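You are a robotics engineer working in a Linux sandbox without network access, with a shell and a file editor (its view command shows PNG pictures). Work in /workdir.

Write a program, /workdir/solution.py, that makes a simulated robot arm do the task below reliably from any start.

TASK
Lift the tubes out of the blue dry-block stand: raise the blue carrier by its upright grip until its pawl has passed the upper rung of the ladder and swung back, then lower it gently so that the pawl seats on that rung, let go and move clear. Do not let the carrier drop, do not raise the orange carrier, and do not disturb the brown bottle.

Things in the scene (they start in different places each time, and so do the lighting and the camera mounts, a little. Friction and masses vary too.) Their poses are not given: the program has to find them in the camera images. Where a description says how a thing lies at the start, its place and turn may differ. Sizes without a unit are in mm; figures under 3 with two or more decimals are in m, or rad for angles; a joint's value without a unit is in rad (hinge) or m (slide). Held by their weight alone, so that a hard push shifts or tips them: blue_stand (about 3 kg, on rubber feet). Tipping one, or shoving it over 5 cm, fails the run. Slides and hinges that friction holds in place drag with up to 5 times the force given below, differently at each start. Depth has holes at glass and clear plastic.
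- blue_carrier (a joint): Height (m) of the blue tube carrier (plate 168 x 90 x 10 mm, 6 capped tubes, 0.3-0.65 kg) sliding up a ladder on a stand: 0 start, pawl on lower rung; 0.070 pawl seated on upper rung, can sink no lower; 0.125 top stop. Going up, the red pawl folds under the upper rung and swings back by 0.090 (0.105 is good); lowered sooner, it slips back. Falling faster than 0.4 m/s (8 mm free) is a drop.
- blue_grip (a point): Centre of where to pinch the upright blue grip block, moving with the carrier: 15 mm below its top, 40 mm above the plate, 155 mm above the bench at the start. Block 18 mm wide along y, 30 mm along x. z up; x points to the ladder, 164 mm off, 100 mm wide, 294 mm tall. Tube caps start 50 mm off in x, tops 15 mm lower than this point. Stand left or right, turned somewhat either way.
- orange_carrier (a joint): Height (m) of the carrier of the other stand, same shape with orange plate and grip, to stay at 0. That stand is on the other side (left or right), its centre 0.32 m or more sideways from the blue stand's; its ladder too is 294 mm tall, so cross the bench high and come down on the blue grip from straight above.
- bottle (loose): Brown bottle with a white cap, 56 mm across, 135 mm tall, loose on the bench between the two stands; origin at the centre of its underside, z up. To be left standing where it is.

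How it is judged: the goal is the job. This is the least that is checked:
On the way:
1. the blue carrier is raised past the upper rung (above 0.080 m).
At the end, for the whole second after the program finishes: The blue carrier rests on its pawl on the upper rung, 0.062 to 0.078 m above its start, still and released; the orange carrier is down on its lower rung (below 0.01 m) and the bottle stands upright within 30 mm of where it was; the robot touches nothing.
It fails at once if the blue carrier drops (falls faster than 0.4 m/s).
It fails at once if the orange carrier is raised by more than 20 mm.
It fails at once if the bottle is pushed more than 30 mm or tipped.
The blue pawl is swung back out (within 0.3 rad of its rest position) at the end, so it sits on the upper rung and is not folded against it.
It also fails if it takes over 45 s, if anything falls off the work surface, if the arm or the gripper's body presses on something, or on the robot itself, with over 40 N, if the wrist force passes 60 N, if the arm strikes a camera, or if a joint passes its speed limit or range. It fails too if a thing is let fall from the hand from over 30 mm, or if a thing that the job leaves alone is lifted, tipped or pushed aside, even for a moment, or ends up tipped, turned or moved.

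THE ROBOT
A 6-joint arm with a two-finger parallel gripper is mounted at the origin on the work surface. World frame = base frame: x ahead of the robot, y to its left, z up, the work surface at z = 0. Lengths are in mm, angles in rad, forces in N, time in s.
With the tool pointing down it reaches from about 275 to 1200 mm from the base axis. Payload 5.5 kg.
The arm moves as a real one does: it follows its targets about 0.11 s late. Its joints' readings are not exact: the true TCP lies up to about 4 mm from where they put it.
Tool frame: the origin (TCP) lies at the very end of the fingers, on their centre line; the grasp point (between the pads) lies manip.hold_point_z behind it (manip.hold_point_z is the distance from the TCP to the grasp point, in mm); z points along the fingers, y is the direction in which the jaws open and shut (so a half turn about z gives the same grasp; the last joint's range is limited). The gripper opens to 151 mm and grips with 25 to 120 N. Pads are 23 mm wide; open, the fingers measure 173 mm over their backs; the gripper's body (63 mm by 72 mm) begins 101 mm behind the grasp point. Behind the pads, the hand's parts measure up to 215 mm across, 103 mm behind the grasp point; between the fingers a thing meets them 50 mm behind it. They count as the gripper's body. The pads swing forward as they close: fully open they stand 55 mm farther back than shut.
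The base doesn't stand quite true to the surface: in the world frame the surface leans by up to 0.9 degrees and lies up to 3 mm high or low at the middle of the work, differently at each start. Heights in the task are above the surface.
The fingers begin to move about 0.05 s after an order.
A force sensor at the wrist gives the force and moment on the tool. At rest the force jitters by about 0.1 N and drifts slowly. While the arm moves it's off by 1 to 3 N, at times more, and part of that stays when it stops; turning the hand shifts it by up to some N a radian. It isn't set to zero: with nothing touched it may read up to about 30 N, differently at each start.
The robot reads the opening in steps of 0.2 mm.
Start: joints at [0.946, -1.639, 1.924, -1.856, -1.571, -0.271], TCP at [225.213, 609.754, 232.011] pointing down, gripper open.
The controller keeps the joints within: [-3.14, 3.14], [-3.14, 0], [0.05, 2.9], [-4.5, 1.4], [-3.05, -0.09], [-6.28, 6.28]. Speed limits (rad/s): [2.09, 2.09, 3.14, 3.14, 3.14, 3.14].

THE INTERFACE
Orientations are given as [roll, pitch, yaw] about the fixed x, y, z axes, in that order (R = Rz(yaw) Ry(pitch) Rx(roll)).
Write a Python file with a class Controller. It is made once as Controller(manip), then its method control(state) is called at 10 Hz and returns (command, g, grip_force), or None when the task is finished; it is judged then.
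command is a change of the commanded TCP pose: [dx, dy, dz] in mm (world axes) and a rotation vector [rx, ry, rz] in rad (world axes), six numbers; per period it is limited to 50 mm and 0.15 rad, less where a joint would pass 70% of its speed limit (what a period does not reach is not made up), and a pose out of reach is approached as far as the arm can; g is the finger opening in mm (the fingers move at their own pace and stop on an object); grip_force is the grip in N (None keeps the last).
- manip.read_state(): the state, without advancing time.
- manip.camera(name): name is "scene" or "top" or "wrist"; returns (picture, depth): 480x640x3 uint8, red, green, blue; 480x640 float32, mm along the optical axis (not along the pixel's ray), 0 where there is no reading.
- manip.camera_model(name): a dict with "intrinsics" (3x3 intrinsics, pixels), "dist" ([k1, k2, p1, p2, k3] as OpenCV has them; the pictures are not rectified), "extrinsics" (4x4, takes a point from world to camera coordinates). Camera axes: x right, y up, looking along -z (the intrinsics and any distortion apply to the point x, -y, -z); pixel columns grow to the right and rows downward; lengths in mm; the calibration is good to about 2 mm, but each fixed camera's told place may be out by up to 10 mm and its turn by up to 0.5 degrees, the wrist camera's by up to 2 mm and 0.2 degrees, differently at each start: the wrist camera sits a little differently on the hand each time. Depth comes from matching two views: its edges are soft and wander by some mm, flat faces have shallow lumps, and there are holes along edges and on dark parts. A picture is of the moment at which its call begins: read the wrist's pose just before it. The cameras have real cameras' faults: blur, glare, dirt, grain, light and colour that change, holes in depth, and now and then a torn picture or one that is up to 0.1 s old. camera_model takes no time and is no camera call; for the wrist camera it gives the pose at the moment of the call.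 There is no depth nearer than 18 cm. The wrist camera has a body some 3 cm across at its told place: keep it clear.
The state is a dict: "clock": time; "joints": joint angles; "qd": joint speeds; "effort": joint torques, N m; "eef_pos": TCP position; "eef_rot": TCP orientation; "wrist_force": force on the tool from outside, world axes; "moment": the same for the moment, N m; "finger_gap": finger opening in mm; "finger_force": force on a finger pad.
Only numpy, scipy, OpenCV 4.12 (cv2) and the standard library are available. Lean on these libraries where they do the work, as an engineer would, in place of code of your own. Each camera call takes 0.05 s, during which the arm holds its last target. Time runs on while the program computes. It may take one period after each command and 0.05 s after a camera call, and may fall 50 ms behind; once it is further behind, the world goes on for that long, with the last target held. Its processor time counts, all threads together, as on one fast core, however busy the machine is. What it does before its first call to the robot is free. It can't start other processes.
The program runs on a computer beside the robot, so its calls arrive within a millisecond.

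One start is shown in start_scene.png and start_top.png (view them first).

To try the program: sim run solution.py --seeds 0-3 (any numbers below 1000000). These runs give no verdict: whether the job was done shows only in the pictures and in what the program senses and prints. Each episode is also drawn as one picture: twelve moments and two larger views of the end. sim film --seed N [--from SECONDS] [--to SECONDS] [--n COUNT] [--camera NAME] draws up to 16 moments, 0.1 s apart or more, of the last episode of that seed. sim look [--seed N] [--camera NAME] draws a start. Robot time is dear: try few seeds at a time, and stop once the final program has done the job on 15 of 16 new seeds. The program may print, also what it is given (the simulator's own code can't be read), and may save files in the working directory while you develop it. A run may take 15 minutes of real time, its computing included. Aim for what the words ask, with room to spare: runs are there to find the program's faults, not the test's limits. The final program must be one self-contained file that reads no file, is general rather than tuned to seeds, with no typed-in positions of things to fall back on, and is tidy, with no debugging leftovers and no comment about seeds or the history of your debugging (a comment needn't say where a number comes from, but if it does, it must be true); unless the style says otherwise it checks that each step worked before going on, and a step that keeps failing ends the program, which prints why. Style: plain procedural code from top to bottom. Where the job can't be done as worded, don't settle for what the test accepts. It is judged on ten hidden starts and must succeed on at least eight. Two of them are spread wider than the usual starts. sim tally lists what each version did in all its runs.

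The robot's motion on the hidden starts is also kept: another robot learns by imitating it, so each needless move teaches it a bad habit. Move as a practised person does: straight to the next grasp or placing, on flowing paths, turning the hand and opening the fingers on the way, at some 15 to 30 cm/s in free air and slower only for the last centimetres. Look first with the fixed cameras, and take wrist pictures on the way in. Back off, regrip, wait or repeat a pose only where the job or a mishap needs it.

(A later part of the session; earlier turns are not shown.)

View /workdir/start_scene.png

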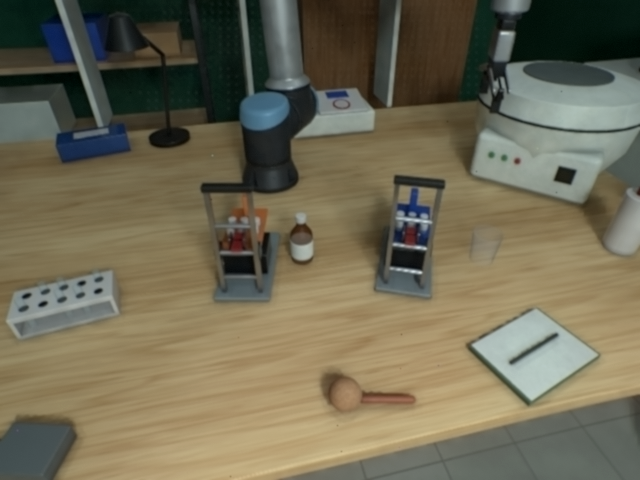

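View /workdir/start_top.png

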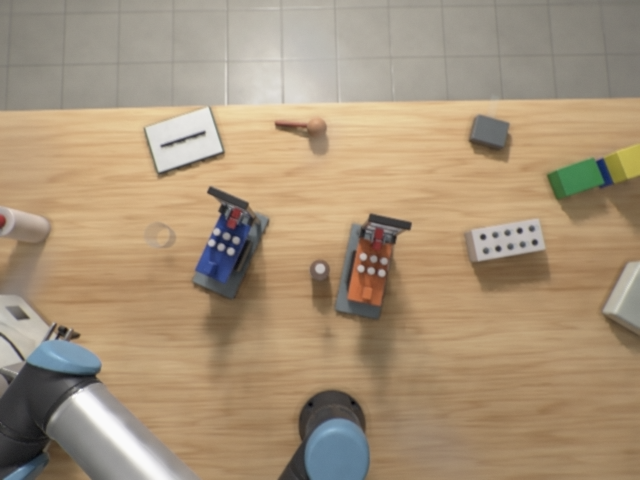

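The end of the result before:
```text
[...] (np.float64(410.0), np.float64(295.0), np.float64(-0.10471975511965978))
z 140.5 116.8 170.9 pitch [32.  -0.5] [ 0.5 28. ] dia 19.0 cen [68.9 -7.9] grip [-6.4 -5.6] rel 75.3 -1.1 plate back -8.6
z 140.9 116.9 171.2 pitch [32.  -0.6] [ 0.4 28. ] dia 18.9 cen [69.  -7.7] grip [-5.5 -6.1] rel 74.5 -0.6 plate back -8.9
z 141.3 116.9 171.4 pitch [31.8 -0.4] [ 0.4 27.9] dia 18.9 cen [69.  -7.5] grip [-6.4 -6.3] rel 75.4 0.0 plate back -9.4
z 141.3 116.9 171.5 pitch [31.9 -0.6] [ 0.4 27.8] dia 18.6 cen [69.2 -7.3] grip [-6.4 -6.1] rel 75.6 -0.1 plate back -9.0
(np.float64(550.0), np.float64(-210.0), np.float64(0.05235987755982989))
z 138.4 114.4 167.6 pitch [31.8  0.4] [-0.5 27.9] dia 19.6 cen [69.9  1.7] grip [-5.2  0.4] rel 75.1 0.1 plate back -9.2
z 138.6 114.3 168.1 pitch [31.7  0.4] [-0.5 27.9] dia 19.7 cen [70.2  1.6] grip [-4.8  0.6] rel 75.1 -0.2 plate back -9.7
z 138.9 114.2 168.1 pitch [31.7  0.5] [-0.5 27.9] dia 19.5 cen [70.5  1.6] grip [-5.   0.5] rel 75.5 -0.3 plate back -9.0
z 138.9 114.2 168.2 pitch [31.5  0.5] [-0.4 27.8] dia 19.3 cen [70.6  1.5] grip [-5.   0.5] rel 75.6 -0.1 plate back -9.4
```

```bash
cd /workdir; cat > solution.py <<'E'
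"""Raise the blue tube carrier by its grip and seat its pawl on the upper rung.

The top camera finds the blue stand; on the way down the wrist camera measures
the six tube caps, which fix the grip.  The wrist force keeps the hand in line
with the slide and tells when the pawl has taken the load.
Lengths are in mm, angles in rad, forces in N, time in s.
"""
import cv2
import numpy as np
from scipy.spatial.transform import Rotation

DT = 0.1

# The carrier, in the frame of its grip point: x to the ladder, z up.
GRIP_HEIGHT = 155.0                 # above the bench, at the start
GRIP_WIDTH = 18.0
GRIP_TOP_Z, PLATE_Z, CAP_Z = 15.0, -40.0, -15.0
PLATE_BACK, PLATE_FRONT, PLATE_HALF_WIDTH = -30.0, 138.0, 45.0
CAPS = np.array([(x, y) for x in (59.0, 91.0) for y in (-28.0, 0.0, 28.0)])
CAP_RADIUS = 9.5
LADDER_X, LADDER_HEIGHT = 164.0, 294.0
LIFT, SEAT = 105.0, 70.0

CRUISE_Z = LADDER_HEIGHT + 50.0
OPENING = 50.0
GRIP_FORCE = 50.0
ACCEL = 600.0
SEAT_FORCE = 3.0                    # push on the hand that shows the pawl is seated
JAM_FORCE = 35.0
GIVE = 0.04                         # sideways yield per period, mm per N


class Failure(Exception):
    """A step did not work; the message says why."""


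# ---------------------------------------------------------------- vision

def turn(yaw):
    c, s = np.cos(yaw), np.sin(yaw)
    return np.array([[c, -s], [s, c]])


def look(manip, name):
    """Return a camera's model, its picture and its depth as world points."""
    model = {key: np.asarray(value, float) for key, value in manip.camera_model(name).items()}
    picture, depth = manip.camera(name)
    rows, cols = np.nonzero(depth[::2, ::2] > 0)
    if len(rows) == 0:
        return model, picture, np.zeros((0, 3))
    pixels = 2.0 * np.column_stack([cols, rows])
    rays = cv2.undistortPoints(pixels[:, None], model["intrinsics"], model["dist"])[:, 0]
    local = np.column_stack([rays[:, 0], -rays[:, 1], -np.ones(len(rays))])
    local *= depth[2 * rows, 2 * cols, None]
    to_world = np.linalg.inv(model["extrinsics"])
    return model, picture, local @ to_world[:3, :3].T + to_world[:3, 3]


def sample(model, picture, xy, z):
    """Return the picture's colours at a grid of points xy on the level z."""
    world = np.dstack([xy, np.full(xy.shape[:2], z)]).reshape(-1, 3)
    local = (world @ model["extrinsics"][:3, :3].T + model["extrinsics"][:3, 3]) * [1, -1, -1]
    pixels, _ = cv2.projectPoints(local, np.zeros(3), np.zeros(3), model["intrinsics"], model["dist"])
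    pixels = pixels.reshape(xy.shape).astype(np.float32)
    return cv2.remap(picture.astype(np.float32), pixels, None, cv2.INTER_LINEAR)


def grid(xs, ys):
    return np.dstack(np.meshgrid(xs, ys, indexing="ij"))


def blueness(rgb):
    return (rgb[..., 2] - rgb[..., 0]) / (rgb[..., 2] + rgb[..., 0] + 10.0)


def mean_kernel(mask):
    return (mask / mask.sum()).astype(np.float32)


def find_stand(model, picture, points):
    """Match a blue plate with a ladder at its end in a plan view of the bench.

    Returns the rough grip point and the stand's yaw, or None.
    """
    cell = 6.0
    plan = grid(np.arange(150, 1000, cell), np.arange(-650, 650, cell))
    index = np.round((points[:, :2] - plan[0, 0]) / cell).astype(int)
    inside = ((index >= 0) & (index < plan.shape[:2])).all(axis=1)
    index, z = index[inside], points[inside, 2]
    if np.count_nonzero(abs(z) < 30) < 1000:
        return None
    height = z - np.median(z[abs(z) < 30])

    def layer(low, high):
        filled = np.zeros(plan.shape[:2], np.float32)
        filled[tuple(index[(height > low) & (height < high)].T)] = 1
        return filled

    plate_z = GRIP_HEIGHT + PLATE_Z
    raised = layer(plate_z - 20, plate_z + 70) - layer(-50, plate_z - 45)
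    ladder_top = layer(LADDER_HEIGHT - 30, LADDER_HEIGHT + 20)
    blue = blueness(sample(model, picture, plan, plate_z))

    offsets = grid(*[cell * np.arange(-32, 33)] * 2)
    best_score, best = 0.0, None
    for yaw in np.radians(np.arange(-70, 71, 5)):
        x, y = np.moveaxis(offsets @ turn(yaw), -1, 0)
        plate = (x > PLATE_BACK) & (x < PLATE_FRONT) & (abs(y) < PLATE_HALF_WIDTH)
        around = (x > PLATE_BACK - 20) & (x < PLATE_FRONT - 20) & (abs(y) < PLATE_HALF_WIDTH + 20) & ~plate
        bar = (abs(x - LADDER_X) < 12) & (abs(y) < 55)
        shape = (cv2.filter2D(raised, -1, mean_kernel(plate) - mean_kernel(around))
                 + cv2.filter2D(ladder_top, -1, mean_kernel(bar))) / 2
        colour = cv2.filter2D(blue, -1, mean_kernel(plate))
        score = np.where((shape > 0.35) & (colour > -0.1), shape + colour, 0)
        peak = np.unravel_index(score.argmax(), score.shape)
        if score[peak] > best_score:
            best_score, best = score[peak], (np.append(plan[peak], GRIP_HEIGHT), yaw)
            dbg = shape[peak], colour[peak] #DBG
    if best: print("coarse", best, dbg) #DBG
    return best


def measure_carrier(model, picture, points, grip, yaw):
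    """Fit the six tube caps in a wrist picture, near a guess of the grip point and yaw.

    Returns the grip point and the yaw, or None unless a blue carrier is seen there.
    """
    # Level of the caps: the best fit of two levels, cap tops and plate, to the depth.
    local = (points[:, :2] - grip[:2]) @ turn(yaw)
    z = points[(abs(local - CAPS.mean(axis=0)) < (35, 45)).all(axis=1), 2]
    levels = grip[2] + CAP_Z + np.arange(-30.0, 31.0)
    on_caps = abs(z - levels[:, None]) < 4
    on_plate = abs(z - (levels[:, None] + PLATE_Z - CAP_Z)) < 4
    best = np.argmax(on_caps.sum(axis=1) * on_plate.sum(axis=1))
    if min(on_caps[best].sum(), on_plate[best].sum()) < 15:
        return None
    cap_z = np.median(z[on_caps[best]])

    # Bright discs in a plan view of that level, 1 mm to the pixel.
    plan = grid(np.arange(0.0, 151.0), np.arange(-85.0, 86.0))
    rgb = sample(model, picture, plan @ turn(yaw).T + grip[:2], cap_z)
    radius = np.linalg.norm(grid(*[np.arange(-14, 15)] * 2), axis=2)
    disc = mean_kernel(radius < CAP_RADIUS) - mean_kernel((radius >= CAP_RADIUS) & (radius < 14))
    response = cv2.filter2D(np.log(rgb[..., :2].mean(axis=2) + 5), -1, disc)

    # The shift at which all six answer, then each cap's own centre.
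    nominal = (CAPS - plan[0, 0]).astype(int)
    reach, slack = 35, 6
    spread = np.sqrt(np.maximum(cv2.dilate(response, np.ones((5, 5))), 0))
    votes = sum(spread[i - reach:i + reach + 1, j - reach:j + reach + 1] for i, j in nominal)
    shift = np.array(np.unravel_index(votes.argmax(), votes.shape)) - reach
    found, strength = [], []
    for i, j in nominal + shift:
        window = np.s_[i - slack:i + slack + 1, j - slack:j + slack + 1]
        strength.append(response[window].max())
        weight = np.maximum(response[window] - 0.7 * strength[-1], 1e-9)
        found.append(np.average(plan[window], axis=(0, 1), weights=np.dstack([weight, weight])))
    fit, agree = cv2.estimateAffinePartial2D(CAPS, np.array(found), ransacReprojThreshold=1.5)
    if fit is None or np.count_nonzero(agree[:, 0] & (np.array(strength) > 0.05)) < 5:
        print("bad fit", agree.T, strength) #DBG
        return None
    twist = np.arctan2(fit[1, 0], fit[0, 0])
    centre = fit @ np.append(CAPS.mean(axis=0), 1)
    origin = centre - turn(twist) @ CAPS.mean(axis=0)

    # The bare plate between the grip and the caps must be bluer than the white caps.
    def colour_at(spots):
        cells = np.round(spots @ turn(twist).T + origin - plan[0, 0]).astype(int)
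        return np.median(blueness(rgb[tuple(cells.T)]))

    bare = grid(np.arange(38.0, 45.0), np.arange(-28.0, 29.0)).reshape(-1, 2)
    print("  fit", agree.sum(), "str %.2f scale %.3f blue %.2f" % (min(strength), np.hypot(*fit[:, 0]), colour_at(bare) - colour_at(CAPS)), np.append(grip[:2] + turn(yaw) @ origin, cap_z - CAP_Z).round(1), "%.1f" % np.degrees(yaw + twist)) #DBG
    if colour_at(bare) < colour_at(CAPS) + 0.03:
        return None
    return np.append(grip[:2] + turn(yaw) @ origin, cap_z - CAP_Z), yaw + twist


# ---------------------------------------------------------------- motion

def glide(error, last_step, speed, accel):
    """Return the next step along an error vector: speeding up, cruising, braking to rest."""
    distance = np.linalg.norm(error)
    change = accel * DT ** 2
    length = min(speed * DT, np.sqrt(2 * change * distance + change ** 2 / 4) - change / 2, distance)
    wanted = error * length / max(distance, 1e-9) - last_step
    return last_step + wanted * min(1.0, 1.5 * change / max(np.linalg.norm(wanted), 1e-9))


def advance(hand, goal, yaw, opening, speed_z, speed_xy=260.0, turn_rate=0.5):
    """Return the command for one period towards a TCP goal, and note it in hand."""
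    error, last = np.append(goal, yaw) - hand["pose"], hand["step"]
    step = np.concatenate([glide(error[:2], last[:2], speed_xy, ACCEL),
                           glide(error[2:3], last[2:3], speed_z, ACCEL),
                           glide(error[3:], last[3:], turn_rate, 3.0)])
    hand["pose"], hand["step"] = hand["pose"] + step, step
    return [*step[:3], 0.0, 0.0, step[3]], opening, GRIP_FORCE


def wrist_force(manip):
    return np.asarray(manip.read_state()["wrist_force"], float)


def slide(manip, hand, zero, z, speed):
    """Return the command for one period along the slide, yielding to sideways force."""
    force = wrist_force(manip) - zero
    st = manip.read_state(); print("  t %.2f cmd %.1f z %.1f" % (st["clock"], hand["pose"][2] - hand["z0"], st["eef_pos"][2] - hand["z0"]), hand["pose"][:2].round(1), force.round(1), "gap %.1f ff %.0f" % (st["finger_gap"], st["finger_force"])) #DBG
    if np.linalg.norm(force) > JAM_FORCE:
        raise Failure(f"the carrier is jammed: {np.linalg.norm(force):.0f} N at the wrist")
    sideways = force[:2] - np.clip(force[:2], -1.5, 1.5)
    goal = np.append(hand["pose"][:2] + np.clip(GIVE * sideways, -0.6, 0.6), z)
    return advance(hand, goal, hand["pose"][3], 0.0, speed)


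# ---------------------------------------------------------------- the job

def job(manip):
    """Yield the commands of the whole job, one for each period."""
    state = manip.read_state()
    tool_x = Rotation.from_euler("xyz", state["eef_rot"]).apply([1, 0, 0])
    hand = {"pose": np.append(state["eef_pos"], np.arctan2(tool_x[1], tool_x[0])), "step": np.zeros(4)}

    # Find the blue stand from above.
    for _ in range(5):
        stand = find_stand(*look(manip, "top"))
        if stand is not None:
            break
    else:
        raise Failure("the top camera does not show the blue stand")
    grip, yaw = stand

    # Cross the bench above the ladders, turning the wrist camera to the ladder's
    # side and narrowing the fingers, then curve down over the grip.
    hover = GRIP_TOP_Z + 20.0
    distance = np.linalg.norm(grip[:2] - hand["pose"][:2])
    turn_rate = np.clip(abs(yaw - hand["pose"][3]) * 280.0 / distance, 0.3, 1.3)
    while distance > 0.5 or abs(yaw - hand["pose"][3]) > 0.01:
        over = distance < 60.0 and abs(yaw - hand["pose"][3]) < 0.3
        z = grip[2] + hover if over else CRUISE_Z
        yield advance(hand, np.append(grip[:2], z), yaw, OPENING, 150.0, turn_rate=turn_rate)
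        distance = np.linalg.norm(grip[:2] - hand["pose"][:2])

    # Still descending, measure the carrier until two wrist pictures agree.
    previous = None
    for _ in range(12):
        yield advance(hand, grip + [0, 0, hover], yaw, OPENING, 150.0)
        print("t %.2f" % manip.read_state()["clock"], manip.read_state()["eef_pos"].round(1)) #DBG
        seen = measure_carrier(*look(manip, "wrist"), grip, yaw)
        if seen is None:
            continue
        grip, yaw = seen
        if previous is not None and (abs(np.append(*seen) - np.append(*previous)) < (2.5, 2.5, 4.0, 0.03)).all():
            break
        previous = seen
    else:
        raise Failure("the wrist camera does not show the blue carrier clearly")

    # Come down around the grip, slowing for the last centimetres.
    goal = grip - [0, 0, manip.hold_point_z]
    start_z = goal[2]
    hand["z0"] = start_z #DBG
    zero = wrist_force(manip)
    while np.linalg.norm(goal - hand["pose"][:3]) > 0.1:
        if np.linalg.norm(wrist_force(manip) - zero) > 15.0:
            raise Failure("the fingers met something on the way down to the grip")
        speed = np.clip(5.0 * (hand["pose"][2] - start_z), 50.0, 150.0)
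        yield advance(hand, goal, yaw, OPENING, speed)

    # Pinch it.
    yield advance(hand, goal, yaw, 0.0, 50.0)
    zero = wrist_force(manip)
    for _ in range(20):
        yield slide(manip, hand, zero, start_z, 50.0)
        state = manip.read_state()
        if abs(state["finger_gap"] - GRIP_WIDTH) < 3.0 and state["finger_force"] > 0.6 * GRIP_FORCE:
            break
    else:
        raise Failure(f"no hold on the grip: the fingers stand {state['finger_gap']:.1f} mm apart")

    for _ in range(3):
        # Raise the pawl past the upper rung and see that the carrier came along.
        while start_z + LIFT - hand["pose"][2] > 0.1:
            yield slide(manip, hand, zero, start_z + LIFT, 150.0)
        yield slide(manip, hand, zero, start_z + LIFT, 150.0)
        measure_carrier(*look(manip, "wrist"), grip + [0, 0, LIFT], yaw)

        # Lower it, creeping at the end, until the rung takes the load.
        seated = False
        while not seated and hand["pose"][2] > start_z + SEAT - 8.0:
            speed = np.clip(4.0 * (hand["pose"][2] - start_z - SEAT), 10.0, 80.0)
            yield slide(manip, hand, zero, start_z + SEAT - 10.0, speed)
            seated = wrist_force(manip)[2] - zero[2] > SEAT_FORCE
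        if seated:
            break
    else:
        raise Failure("the pawl does not catch on the upper rung")

    # Let go and leave straight up.
    goal = hand["pose"][:3].copy()
    for _ in range(20):
        yield advance(hand, goal, yaw, OPENING, 150.0)
        st = manip.read_state(); print("  open t %.2f z %.1f" % (st["clock"], st["eef_pos"][2] - start_z), (st["wrist_force"] - zero).round(1), st["finger_gap"]) #DBG
        if manip.read_state()["finger_gap"] > GRIP_WIDTH + 10.0:
            break
    else:
        raise Failure("the fingers do not open")
    goal[2] += 90.0
    while goal[2] - hand["pose"][2] > 0.1:
        yield advance(hand, goal, yaw, OPENING, 200.0)
    yield advance(hand, goal, yaw, OPENING, 200.0)

    # See that the carrier stayed up.
    for _ in range(4):
        seen = measure_carrier(*look(manip, "wrist"), grip + [0, 0, SEAT], yaw)
        if seen is not None and abs(seen[0][2] - grip[2] - SEAT) < 8.0:
            print(f"Done: the carrier rests {seen[0][2] - grip[2]:.1f} mm above its start.")
            return
    raise Failure("the carrier is not seen on the upper rung after letting go")


class Controller:
    def __init__(self, manip):
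        self.commands = job(manip)

    def control(self, state):
        try:
            return next(self.commands, None)
        except Failure as reason:
            print(f"Stopped: {reason}.")
            return None
E
cat > off.py <<'E'
import solution as S,pickle,glob,time,numpy as np
class M:
    def __init__(s,m,im,z): s.a=m,im,z
    def camera_model(s,n): return s.a[0]
    def camera(s,n): return s.a[1:]
for f in sorted(glob.glob('data/c*.pkl')):
    t=time.process_time(); S.find_stand(*S.look(M(*pickle.load(open(f,'rb'))['top']),'')); print(time.process_time()-t)
rg=np.random.default_rng(0)
for f in sorted(glob.glob('data/w*.pkl')):
    g,out,top=pickle.load(open(f,'rb'))
    for st,m,im,z in out:
        t=time.process_time(); S.measure_carrier(*S.look(M(m,im,z),''),np.array([g[0],g[1],155])+rg.uniform(-15,15,3),g[2]+rg.uniform(-.12,.12))
    print(time.process_time()-t)
E
python3 off.py
```

```text
coarse (array([ 546., -206.,  155.]), np.float64(0.0)) (np.float32(0.91871345), np.float32(0.13425505))
0.423548665
coarse (array([414., 298., 155.]), np.float64(-0.17453292519943295)) (np.float32(0.95429194), np.float32(0.24082135))
0.41452441000000007
coarse (array([ 486., -320.,  155.]), np.float64(0.5235987755982988)) (np.float32(0.80422807), np.float32(0.19134858))
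0.372273289
coarse (array([516., 118., 155.]), np.float64(-0.3490658503988659)) (np.float32(1.0176221), np.float32(0.073686585))
0.2973588870000001
coarse (array([504., 214., 155.]), np.float64(0.0)) (np.float32(0.9903184), np.float32(0.19654664))
0.2975545669999997
coarse (array([ 588., -302.,  155.]), np.float64(0.0)) (np.float32(0.9307505), np.float32(0.23025228))
0.29907686200000017
  fit 6 str 0.72 scale 0.994 blue 0.40 [ 489.1 -335.7  153. ] 30.4
  fit 6 str 0.72 scale 0.993 blue 0.41 [ 489.4 -335.8  153.8] 30.4
  fit 6 str 0.71 scale 0.993 blue 0.42 [ 489.6 -335.7  153.6] 30.4
  fit 6 str 0.67 scale 0.990 blue 0.42 [ 489.8 -335.7  153.7] 30.4
0.021733795000000278
  fit 6 str 0.98 scale 0.987 blue 0.43 [509.  116.3 157.4] -17.7
  fit 6 str 0.99 scale 0.989 blue 0.43 [509.1 116.2 157.6] -17.7
  fit 6 str 1.06 scale 0.985 blue 0.45 [509.2 116.3 158. ] -17.8
  fit 6 str 1.07 scale 0.984 blue 0.43 [509.4 116.3 158. ] -17.8
0.01835657200000007
  fit 6 str 0.82 scale 0.991 blue 0.39 [403.3 289.  155.8] -6.9
  fit 6 str 0.81 scale 0.990 blue 0.40 [403.4 289.1 156.2] -6.9
  fit 6 str 0.81 scale 0.987 blue 0.39 [403.5 289.4 156.4] -6.9
  fit 6 str 0.59 scale 0.987 blue 0.37 [403.5 289.7 156.4] -6.9
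0.02422429299999962
  fit 6 str 1.04 scale 0.986 blue 0.59 [ 544.9 -209.9  153.7] 4.0
  fit 6 str 1.11 scale 0.983 blue 0.58 [ 545.2 -210.   154.3] 3.9
  fit 6 str 1.02 scale 0.984 blue 0.57 [ 545.5 -210.1  154. ] 4.0
  fit 6 str 1.29 scale 0.980 blue 0.63 [ 545.6 -210.1  154.1] 3.9
0.01804314000000007
```

```bash
cd /workdir; sim run solution.py --seeds 0-1
```

```text
seed 0: ran (8.57 s, 0.12 s of it while the program computed)
  peaks (forces smoothed over 0.04 s; joint_speed as a share of its limit): {'wrist_N': 10.73, 'joint_speed': 0.25}
  printed:
    coarse (array([516., 118., 155.]), np.float64(-0.3490658503988659)) (np.float32(1.0176221), np.float32(0.073686585))
    t 2.77 [515.6 118.9 291.2]
      fit 6 str 0.98 scale 0.985 blue 0.44 [509.  116.1 157.6] -17.7
    t 2.92 [514.9 117.7 273.8]
      fit 6 str 0.99 scale 0.985 blue 0.44 [508.9 116.1 157.6] -17.7
      t 4.08 cmd 0.0 z 0.7 [508.9 116.1] [0. 0. 0.] gap 43.7 ff 0
      t 4.17 cmd 0.0 z 0.1 [508.9 116.1] [-0.   0.1  0.3] gap 27.7 ff 0
      t 4.28 cmd 0.0 z 0.2 [508.9 116.1] [-2.8  6.   7. ] gap 16.3 ff 50
      t 4.38 cmd 9.0 z 1.6 [508.9 116.3] [ 6.9  5.1 -7.1] gap 16.3 ff 50
      t 4.47 cmd 24.0 z 9.4 [509.1 116.4] [ 6.8  4.1 -7.3] gap 16.3 ff 50
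      t 4.58 cmd 39.0 z 22.7 [509.3 116.5] [ 3.2  1.8 -6.3] gap 16.3 ff 50
      t 4.67 cmd 54.0 z 37.4 [509.4 116.5] [ 1.5 -0.7 -5.8] gap 16.3 ff 50
      t 4.78 cmd 69.0 z 52.3 [509.4 116.5] [ 0.6 -1.8 -5.3] gap 16.3 ff 50
      t 4.88 cmd 84.0 z 67.3 [509.4 116.5] [ 1.3 -2.5 -6. ] gap 16.3 ff 51
      t 4.97 cmd 97.2 z 82.1 [509.4 116.5] [ 1.  -3.1 -5.4] gap 16.3 ff 51
      t 5.08 cmd 104.3 z 94.7 [509.4 116.4] [-0.3 -3.5 -4.8] gap 16.3 ff 51
      t 5.17 cmd 105.0 z 102.2 [509.4 116.3] [-0.8 -3.8 -3.9] gap 16.3 ff 52
      fit 6 str 1.01 scale 0.972 blue 0.42 [509.6 115.3 261.9] -17.8
      t 5.33 cmd 105.0 z 104.5 [509.4 116.2] [ 1.8 -2.6 -5.2] gap 16.3 ff 52
      t 5.42 cmd 97.0 z 103.5 [509.4 116.2] [-2.3 -1.8 -0.3] gap 16.3 ff 52
      t 5.53 cmd 89.0 z 97.3 [509.4 116.2] [-0.8 -1.8 -0.7] gap 16.3 ff 52
      t 5.62 cmd 81.4 z 89.5 [509.4 116.2] [-0.2 -0.7 -1.5] gap 16.3 ff 52
      t 5.72 cmd 76.8 z 82.3 [509.4 116.2] [ 1.7 -1.1 -1.5] gap 16.3 ff 52
      t 5.83 cmd 74.1 z 77.4 [509.4 116.2] [ 1.2 -0.5 -2. ] gap 16.3 ff 52
      t 5.92 cmd 72.5 z 74.4 [509.4 116.2] [ 1.3 -0.2 -1.4] gap 16.3 ff 52
      t 6.03 cmd 71.5 z 72.6 [509.4 116.2] [ 0.7  0.3 -1.6] gap 16.3 ff 52
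      t 6.12 cmd 70.5 z 71.4 [509.4 116.2] [ 0.4  0.3 -1.7] gap 16.3 ff 52
      open t 6.33 z 69.8 [-0.2 -0.1  0.4] 22.466
      open t 6.42 z 69.5 [-0.1 -0.   0.2] 38.479
      fit 6 str 1.01 scale 0.987 blue 0.44 [509.2 115.7 227.8] -17.8
    Done: the carrier rests 70.2 mm above its start.
seed 1: ran (10.07 s, 0.12 s of it while the program computed)
  peaks (forces smoothed over 0.04 s; joint_speed as a share of its limit): {'wrist_N': 11.4, 'joint_speed': 0.34}
  printed:
    coarse (array([ 486., -320.,  155.]), np.float64(0.5235987755982988)) (np.float32(0.80422807), np.float32(0.19134858))
    t 4.27 [ 485.7 -318.9  291.1]
      fit 6 str 0.71 scale 0.993 blue 0.41 [ 489.3 -335.8  153. ] 30.4
    t 4.42 [ 486.3 -321.5  273.7]
      fit 6 str 0.71 scale 0.991 blue 0.42 [ 489.3 -335.7  153. ] 30.3
      t 5.57 cmd 0.0 z 1.2 [ 489.3 -335.7] [0. 0. 0.] gap 43.7 ff 0
      t 5.67 cmd 0.0 z 0.1 [ 489.3 -335.7] [-1.  -0.5  0.4] gap 27.7 ff 0
      t 5.77 cmd 0.0 z 0.6 [ 489.3 -335.7] [ 2.6 -6.6  0.8] gap 16.3 ff 51
      t 5.87 cmd 9.0 z 1.7 [ 489.4 -335.9] [ 5.1 -6.2 -7.2] gap 16.3 ff 50
      t 5.97 cmd 24.0 z 9.4 [ 489.5 -336.1] [ 5.  -5.9 -7.5] gap 16.3 ff 50
      t 6.07 cmd 39.0 z 22.9 [ 489.7 -336.3] [ 6.4 -5.1 -5.2] gap 16.3 ff 50
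      t 6.17 cmd 54.0 z 37.7 [ 489.9 -336.4] [ 6.5 -3.8 -5.8] gap 16.3 ff 50
      t 6.27 cmd 69.0 z 52.7 [ 490.1 -336.5] [ 6.7 -2.2 -5.2] gap 16.3 ff 50
      t 6.37 cmd 84.0 z 67.6 [ 490.3 -336.6] [ 6.6 -1.5 -6.9] gap 16.3 ff 51
      t 6.47 cmd 97.2 z 82.2 [ 490.5 -336.6] [ 6.6 -1.1 -5.9] gap 16.3 ff 51
      t 6.57 cmd 104.3 z 94.9 [ 490.7 -336.6] [ 5.3 -0.  -4.2] gap 16.3 ff 51
      t 6.67 cmd 105.0 z 102.4 [ 490.8 -336.6] [ 4.2 -0.6 -3.4] gap 16.3 ff 51
      fit 6 str 0.75 scale 0.983 blue 0.46 [ 491.3 -335.7  257.7] 30.5
      t 6.82 cmd 105.0 z 104.7 [ 490.9 -336.6] [ 4.3 -1.7 -5.4] gap 16.3 ff 52
      t 6.92 cmd 97.0 z 103.6 [ 491.  -336.6] [ 1.   0.3 -0.6] gap 16.3 ff 52
      t 7.02 cmd 89.0 z 97.4 [ 491.  -336.6] [ 1.  -1.2 -1.7] gap 16.3 ff 52
      t 7.12 cmd 81.4 z 89.5 [ 491.  -336.6] [-0.1 -0.7 -1.5] gap 16.3 ff 52
      t 7.22 cmd 76.8 z 82.3 [ 491.  -336.6] [ 0.7 -2.1 -2.8] gap 16.3 ff 52
      t 7.32 cmd 74.1 z 77.4 [ 491.  -336.6] [-0.1 -2.9 -2.2] gap 16.3 ff 52
      t 7.42 cmd 72.5 z 74.4 [ 491.  -336.6] [-0.5 -2.4 -2.4] gap 16.3 ff 52
      t 7.52 cmd 71.5 z 72.5 [ 491.  -336.7] [-0.9 -2.  -2. ] gap 16.3 ff 52
      t 7.62 cmd 70.5 z 71.3 [ 491.  -336.7] [-1.2 -1.7 -2.3] gap 16.3 ff 52
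      open t 7.82 z 69.9 [-0.9 -0.2  0.9] 22.705
      open t 7.92 z 69.5 [-0.7 -0.4  0.6] 38.479
      fit 6 str 0.73 scale 0.990 blue 0.41 [ 490.4 -335.7  223.4] 30.4
    Done: the carrier rests 70.4 mm above its start.
seed 0 drawn, picture: /workdir/pics/film_12_0.png
seed 1 drawn, picture: /workdir/pics/film_12_1.png
2 run
```

View /workdir/pics/film_12_1.png

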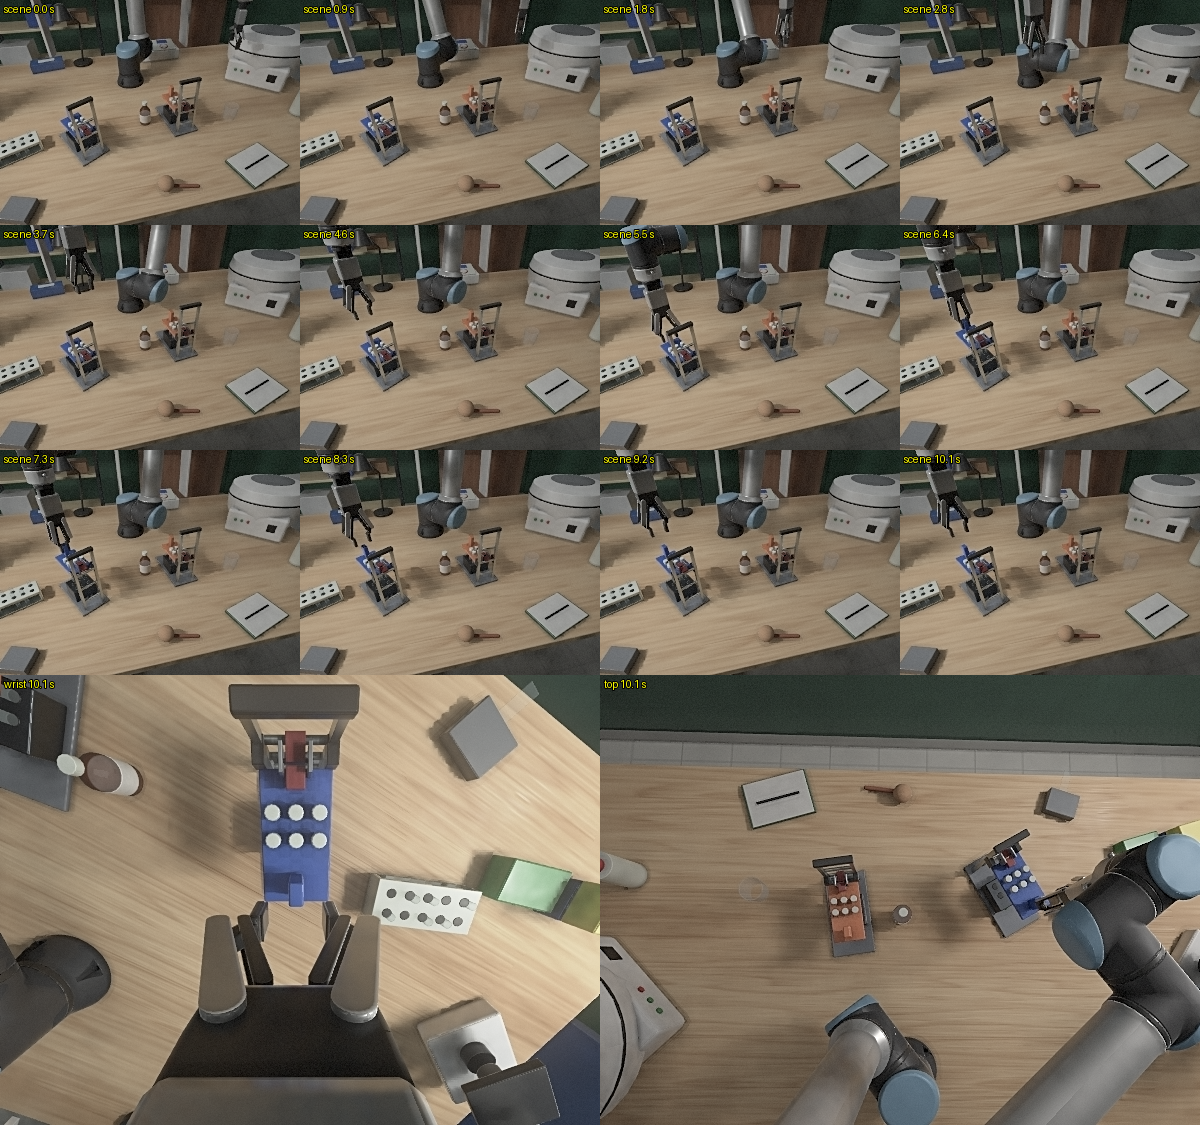

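```bash
cd /workdir; python3 - <<'E'
s=open('solution.py').read()
a=s.index("    for _ in range(3):\n        # Raise"); b=s.index("    # Let go and leave")
s=s[:a]+'''    for _ in range(3):
        # Raise the pawl past the upper rung and see that the carrier came along.
        while start_z + LIFT - hand["pose"][2] > 0.1:
            yield slide(manip, hand, zero, start_z + LIFT, 150.0)
        yield slide(manip, hand, zero, start_z + LIFT, 150.0)
        seen = measure_carrier(*look(manip, "wrist"), grip + [0, 0, LIFT], yaw)
        slip = 0.0 if seen is None else grip[2] + LIFT - seen[0][2]
        if slip > 8.0:
            start_z += slip
            continue

        # Lower it, creeping at the end, until the rung takes the load.  Only a rise
        # over the sliding force counts, and only near the rung.
        seat_z = start_z + SEAT
        seated, sliding = False, 0.0
        while not seated and hand["pose"][2] > seat_z - 6.0:
            speed = np.clip(4.0 * (hand["pose"][2] - seat_z), 10.0, 80.0)
            yield slide(manip, hand, zero, seat_z - 10.0, speed)
            push = wrist_force(manip)[2] - zero[2]
            if hand["pose"][2] > seat_z + 4.0:
                sliding = np.clip(push, 0.0, 6.0)
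            seated = push > sliding + SEAT_FORCE and hand["pose"][2] < seat_z + 7.0
        print("  seat %.1f push %.1f sliding %.1f slip %.1f" % (hand["pose"][2] - start_z, push, sliding, slip), "lat", hand["lat"].round(1), (hand["pose"][:2] - grip[:2]).round(1)) #DBG
        if seated:
            break
    else:
        raise Failure("the pawl does not catch on the upper rung")

'''+s[b:]
import re
s=re.sub(r'    st = manip.read_state\(\); print\("  t %.*\n','    hand["lat"] = np.maximum(hand.get("lat", 0), abs(force)) #DBG\n',s)
s=re.sub(r'        st = manip.read_state\(\); print\("  open.*\n','',s)
s=re.sub(r'        print\("t %.2f.*\n','',s)
s=re.sub(r'    hand\["z0"\].*\n','',s)
s=s.replace('GRIP_WIDTH) < 3.0','GRIP_WIDTH) < 4.0').replace('GIVE = 0.04','GIVE = 0.05')
open('solution.py','w').write(s)
E
sim run solution.py --seeds 2-7
```

```text
seed 2: ran (7.76 s, 0.11 s of it while the program computed)
  peaks (forces smoothed over 0.04 s; joint_speed as a share of its limit): {'wrist_N': 13.66, 'joint_speed': 0.25}
  printed:
    coarse (array([414., 298., 155.]), np.float64(-0.17453292519943295)) (np.float32(0.95429194), np.float32(0.24082135))
      fit 6 str 0.78 scale 0.989 blue 0.40 [403.4 289.2 156.1] -7.0
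      fit 6 str 0.79 scale 0.988 blue 0.40 [403.3 289.3 155.9] -7.0
      fit 6 str 0.71 scale 0.967 blue 0.37 [403.2 288.8 259.7] -6.8
      seat 69.5 push 8.9 sliding 0.0 slip 1.2 lat [6.3 8.9 9.1] [0.2 0.5]
      fit 6 str 0.85 scale 0.981 blue 0.39 [403.3 288.6 226.3] -6.9
    Done: the carrier rests 70.4 mm above its start.
seed 3: ran (9.77 s, 0.12 s of it while the program computed)
  peaks (forces smoothed over 0.04 s; joint_speed as a share of its limit): {'wrist_N': 10.42, 'joint_speed': 0.3}
  printed:
    coarse (array([ 546., -206.,  155.]), np.float64(0.0)) (np.float32(0.91871345), np.float32(0.13425505))
      fit 6 str 0.97 scale 0.985 blue 0.53 [ 545.1 -210.   153.6] 4.0
      fit 6 str 1.13 scale 0.983 blue 0.62 [ 545.1 -210.1  153.6] 4.0
      fit 6 str 1.20 scale 0.965 blue 0.58 [ 544.5 -210.4  257.5] 4.0
      seat 69.5 push 5.8 sliding 0.0 slip 1.1 lat [7.6 4.6 9.4] [-0.8 -0.1]
      fit 6 str 1.10 scale 0.982 blue 0.61 [ 544.4 -210.1  224.1] 3.9
    Done: the carrier rests 70.5 mm above its start.
seed 4: ran (8.27 s, 0.12 s of it while the program computed)
  peaks (forces smoothed over 0.04 s; joint_speed as a share of its limit): {'wrist_N': 13.45, 'joint_speed': 0.24}
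  printed:
    coarse (array([504., 214., 155.]), np.float64(0.0)) (np.float32(0.9903184), np.float32(0.19654664))
      fit 6 str 0.87 scale 0.989 blue 0.42 [508.5 203.2 154.8] 4.1
      fit 6 str 0.96 scale 0.987 blue 0.49 [508.6 203.2 154.8] 4.0
      fit 6 str 0.90 scale 0.971 blue 0.41 [509.9 203.2 258.8] 4.4
      seat 69.5 push 8.0 sliding 0.0 slip 1.0 lat [7.1 6.1 9.7] [1.1 0.9]
      fit 6 str 0.88 scale 0.982 blue 0.47 [509.4 203.4 225.1] 4.2
    Done: the carrier rests 70.3 mm above its start.
seed 5: ran (10.28 s, 0.13 s of it while the program computed)
  peaks (forces smoothed over 0.04 s; joint_speed as a share of its limit): {'wrist_N': 14.89, 'joint_speed': 0.3}
  printed:
    coarse (array([ 588., -302.,  155.]), np.float64(0.0)) (np.float32(0.9307505), np.float32(0.23025228))
      fit 6 str 1.30 scale 0.983 blue 0.66 [ 587.3 -310.6  149.2] 3.3
      fit 6 str 1.21 scale 0.985 blue 0.64 [ 587.3 -310.7  149.1] 3.4
      fit 6 str 1.16 scale 0.971 blue 0.56 [ 588.1 -311.6  252.9] 3.4
      seat 69.5 push 5.4 sliding 0.0 slip 1.2 lat [ 6.   9.6 12.8] [ 0.1 -0.1]
      fit 6 str 1.30 scale 0.975 blue 0.67 [ 587.6 -311.3  219.3] 3.4
    Done: the carrier rests 70.2 mm above its start.
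seed 6: ran (8.55 s, 0.1 s of it while the program computed)
  peaks (forces smoothed over 0.04 s; joint_speed as a share of its limit): {'wrist_N': 11.79, 'joint_speed': 0.23}
  printed:
    coarse (array([576., 166., 155.]), np.float64(-0.17453292519943295)) (np.float32(0.9679481), np.float32(0.23846827))
      fit 6 str 0.89 scale 0.986 blue 0.33 [573.7 166.8 157.6] -12.7
      fit 6 str 0.90 scale 0.988 blue 0.34 [573.6 166.9 157.3] -12.7
      fit 6 str 0.79 scale 0.974 blue 0.26 [575.1 166.3 261.3] -12.7
      seat 69.5 push 7.7 sliding 0.3 slip 1.0 lat [6.9 5.5 9.1] [1.  0.4]
      fit 6 str 0.88 scale 0.983 blue 0.31 [574.3 166.4 227.6] -12.7
    Done: the carrier rests 70.3 mm above its start.
seed 7: ran (9.32 s, 0.07 s of it while the program computed)
  peaks (forces smoothed over 0.04 s; joint_speed as a share of its limit): {'wrist_N': 19.68, 'joint_speed': 0.28}
  printed:
    coarse (array([540., -80., 155.]), np.float64(0.08726646259971647)) (np.float32(1.0111904), np.float32(0.2641622))
      fit 6 str 0.92 scale 0.981 blue 0.46 [534.8 -83.1 156.8] 4.9
      fit 6 str 0.82 scale 0.981 blue 0.42 [534.7 -83.  156.9] 4.9
      fit 6 str 1.02 scale 0.968 blue 0.43 [535.1 -83.7 260.3] 4.9
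      seat 68.5 push 16.1 sliding 0.0 slip 1.6 lat [5.9 4.8 8.1] [-0.5 -1. ]
      fit 6 str 0.93 scale 0.987 blue 0.51 [534.4 -83.6 227. ] 4.9
    Done: the carrier rests 70.0 mm above its start.
seed 2 drawn, picture: /workdir/pics/film_18_2.png
seed 3 drawn, picture: /workdir/pics/film_18_3.png
seed 4 drawn, picture: /workdir/pics/film_18_4.png
seed 5 drawn, picture: /workdir/pics/film_18_5.png
seed 6 drawn, picture: /workdir/pics/film_18_6.png
seed 7 drawn, picture: /workdir/pics/film_18_7.png
6 run
```

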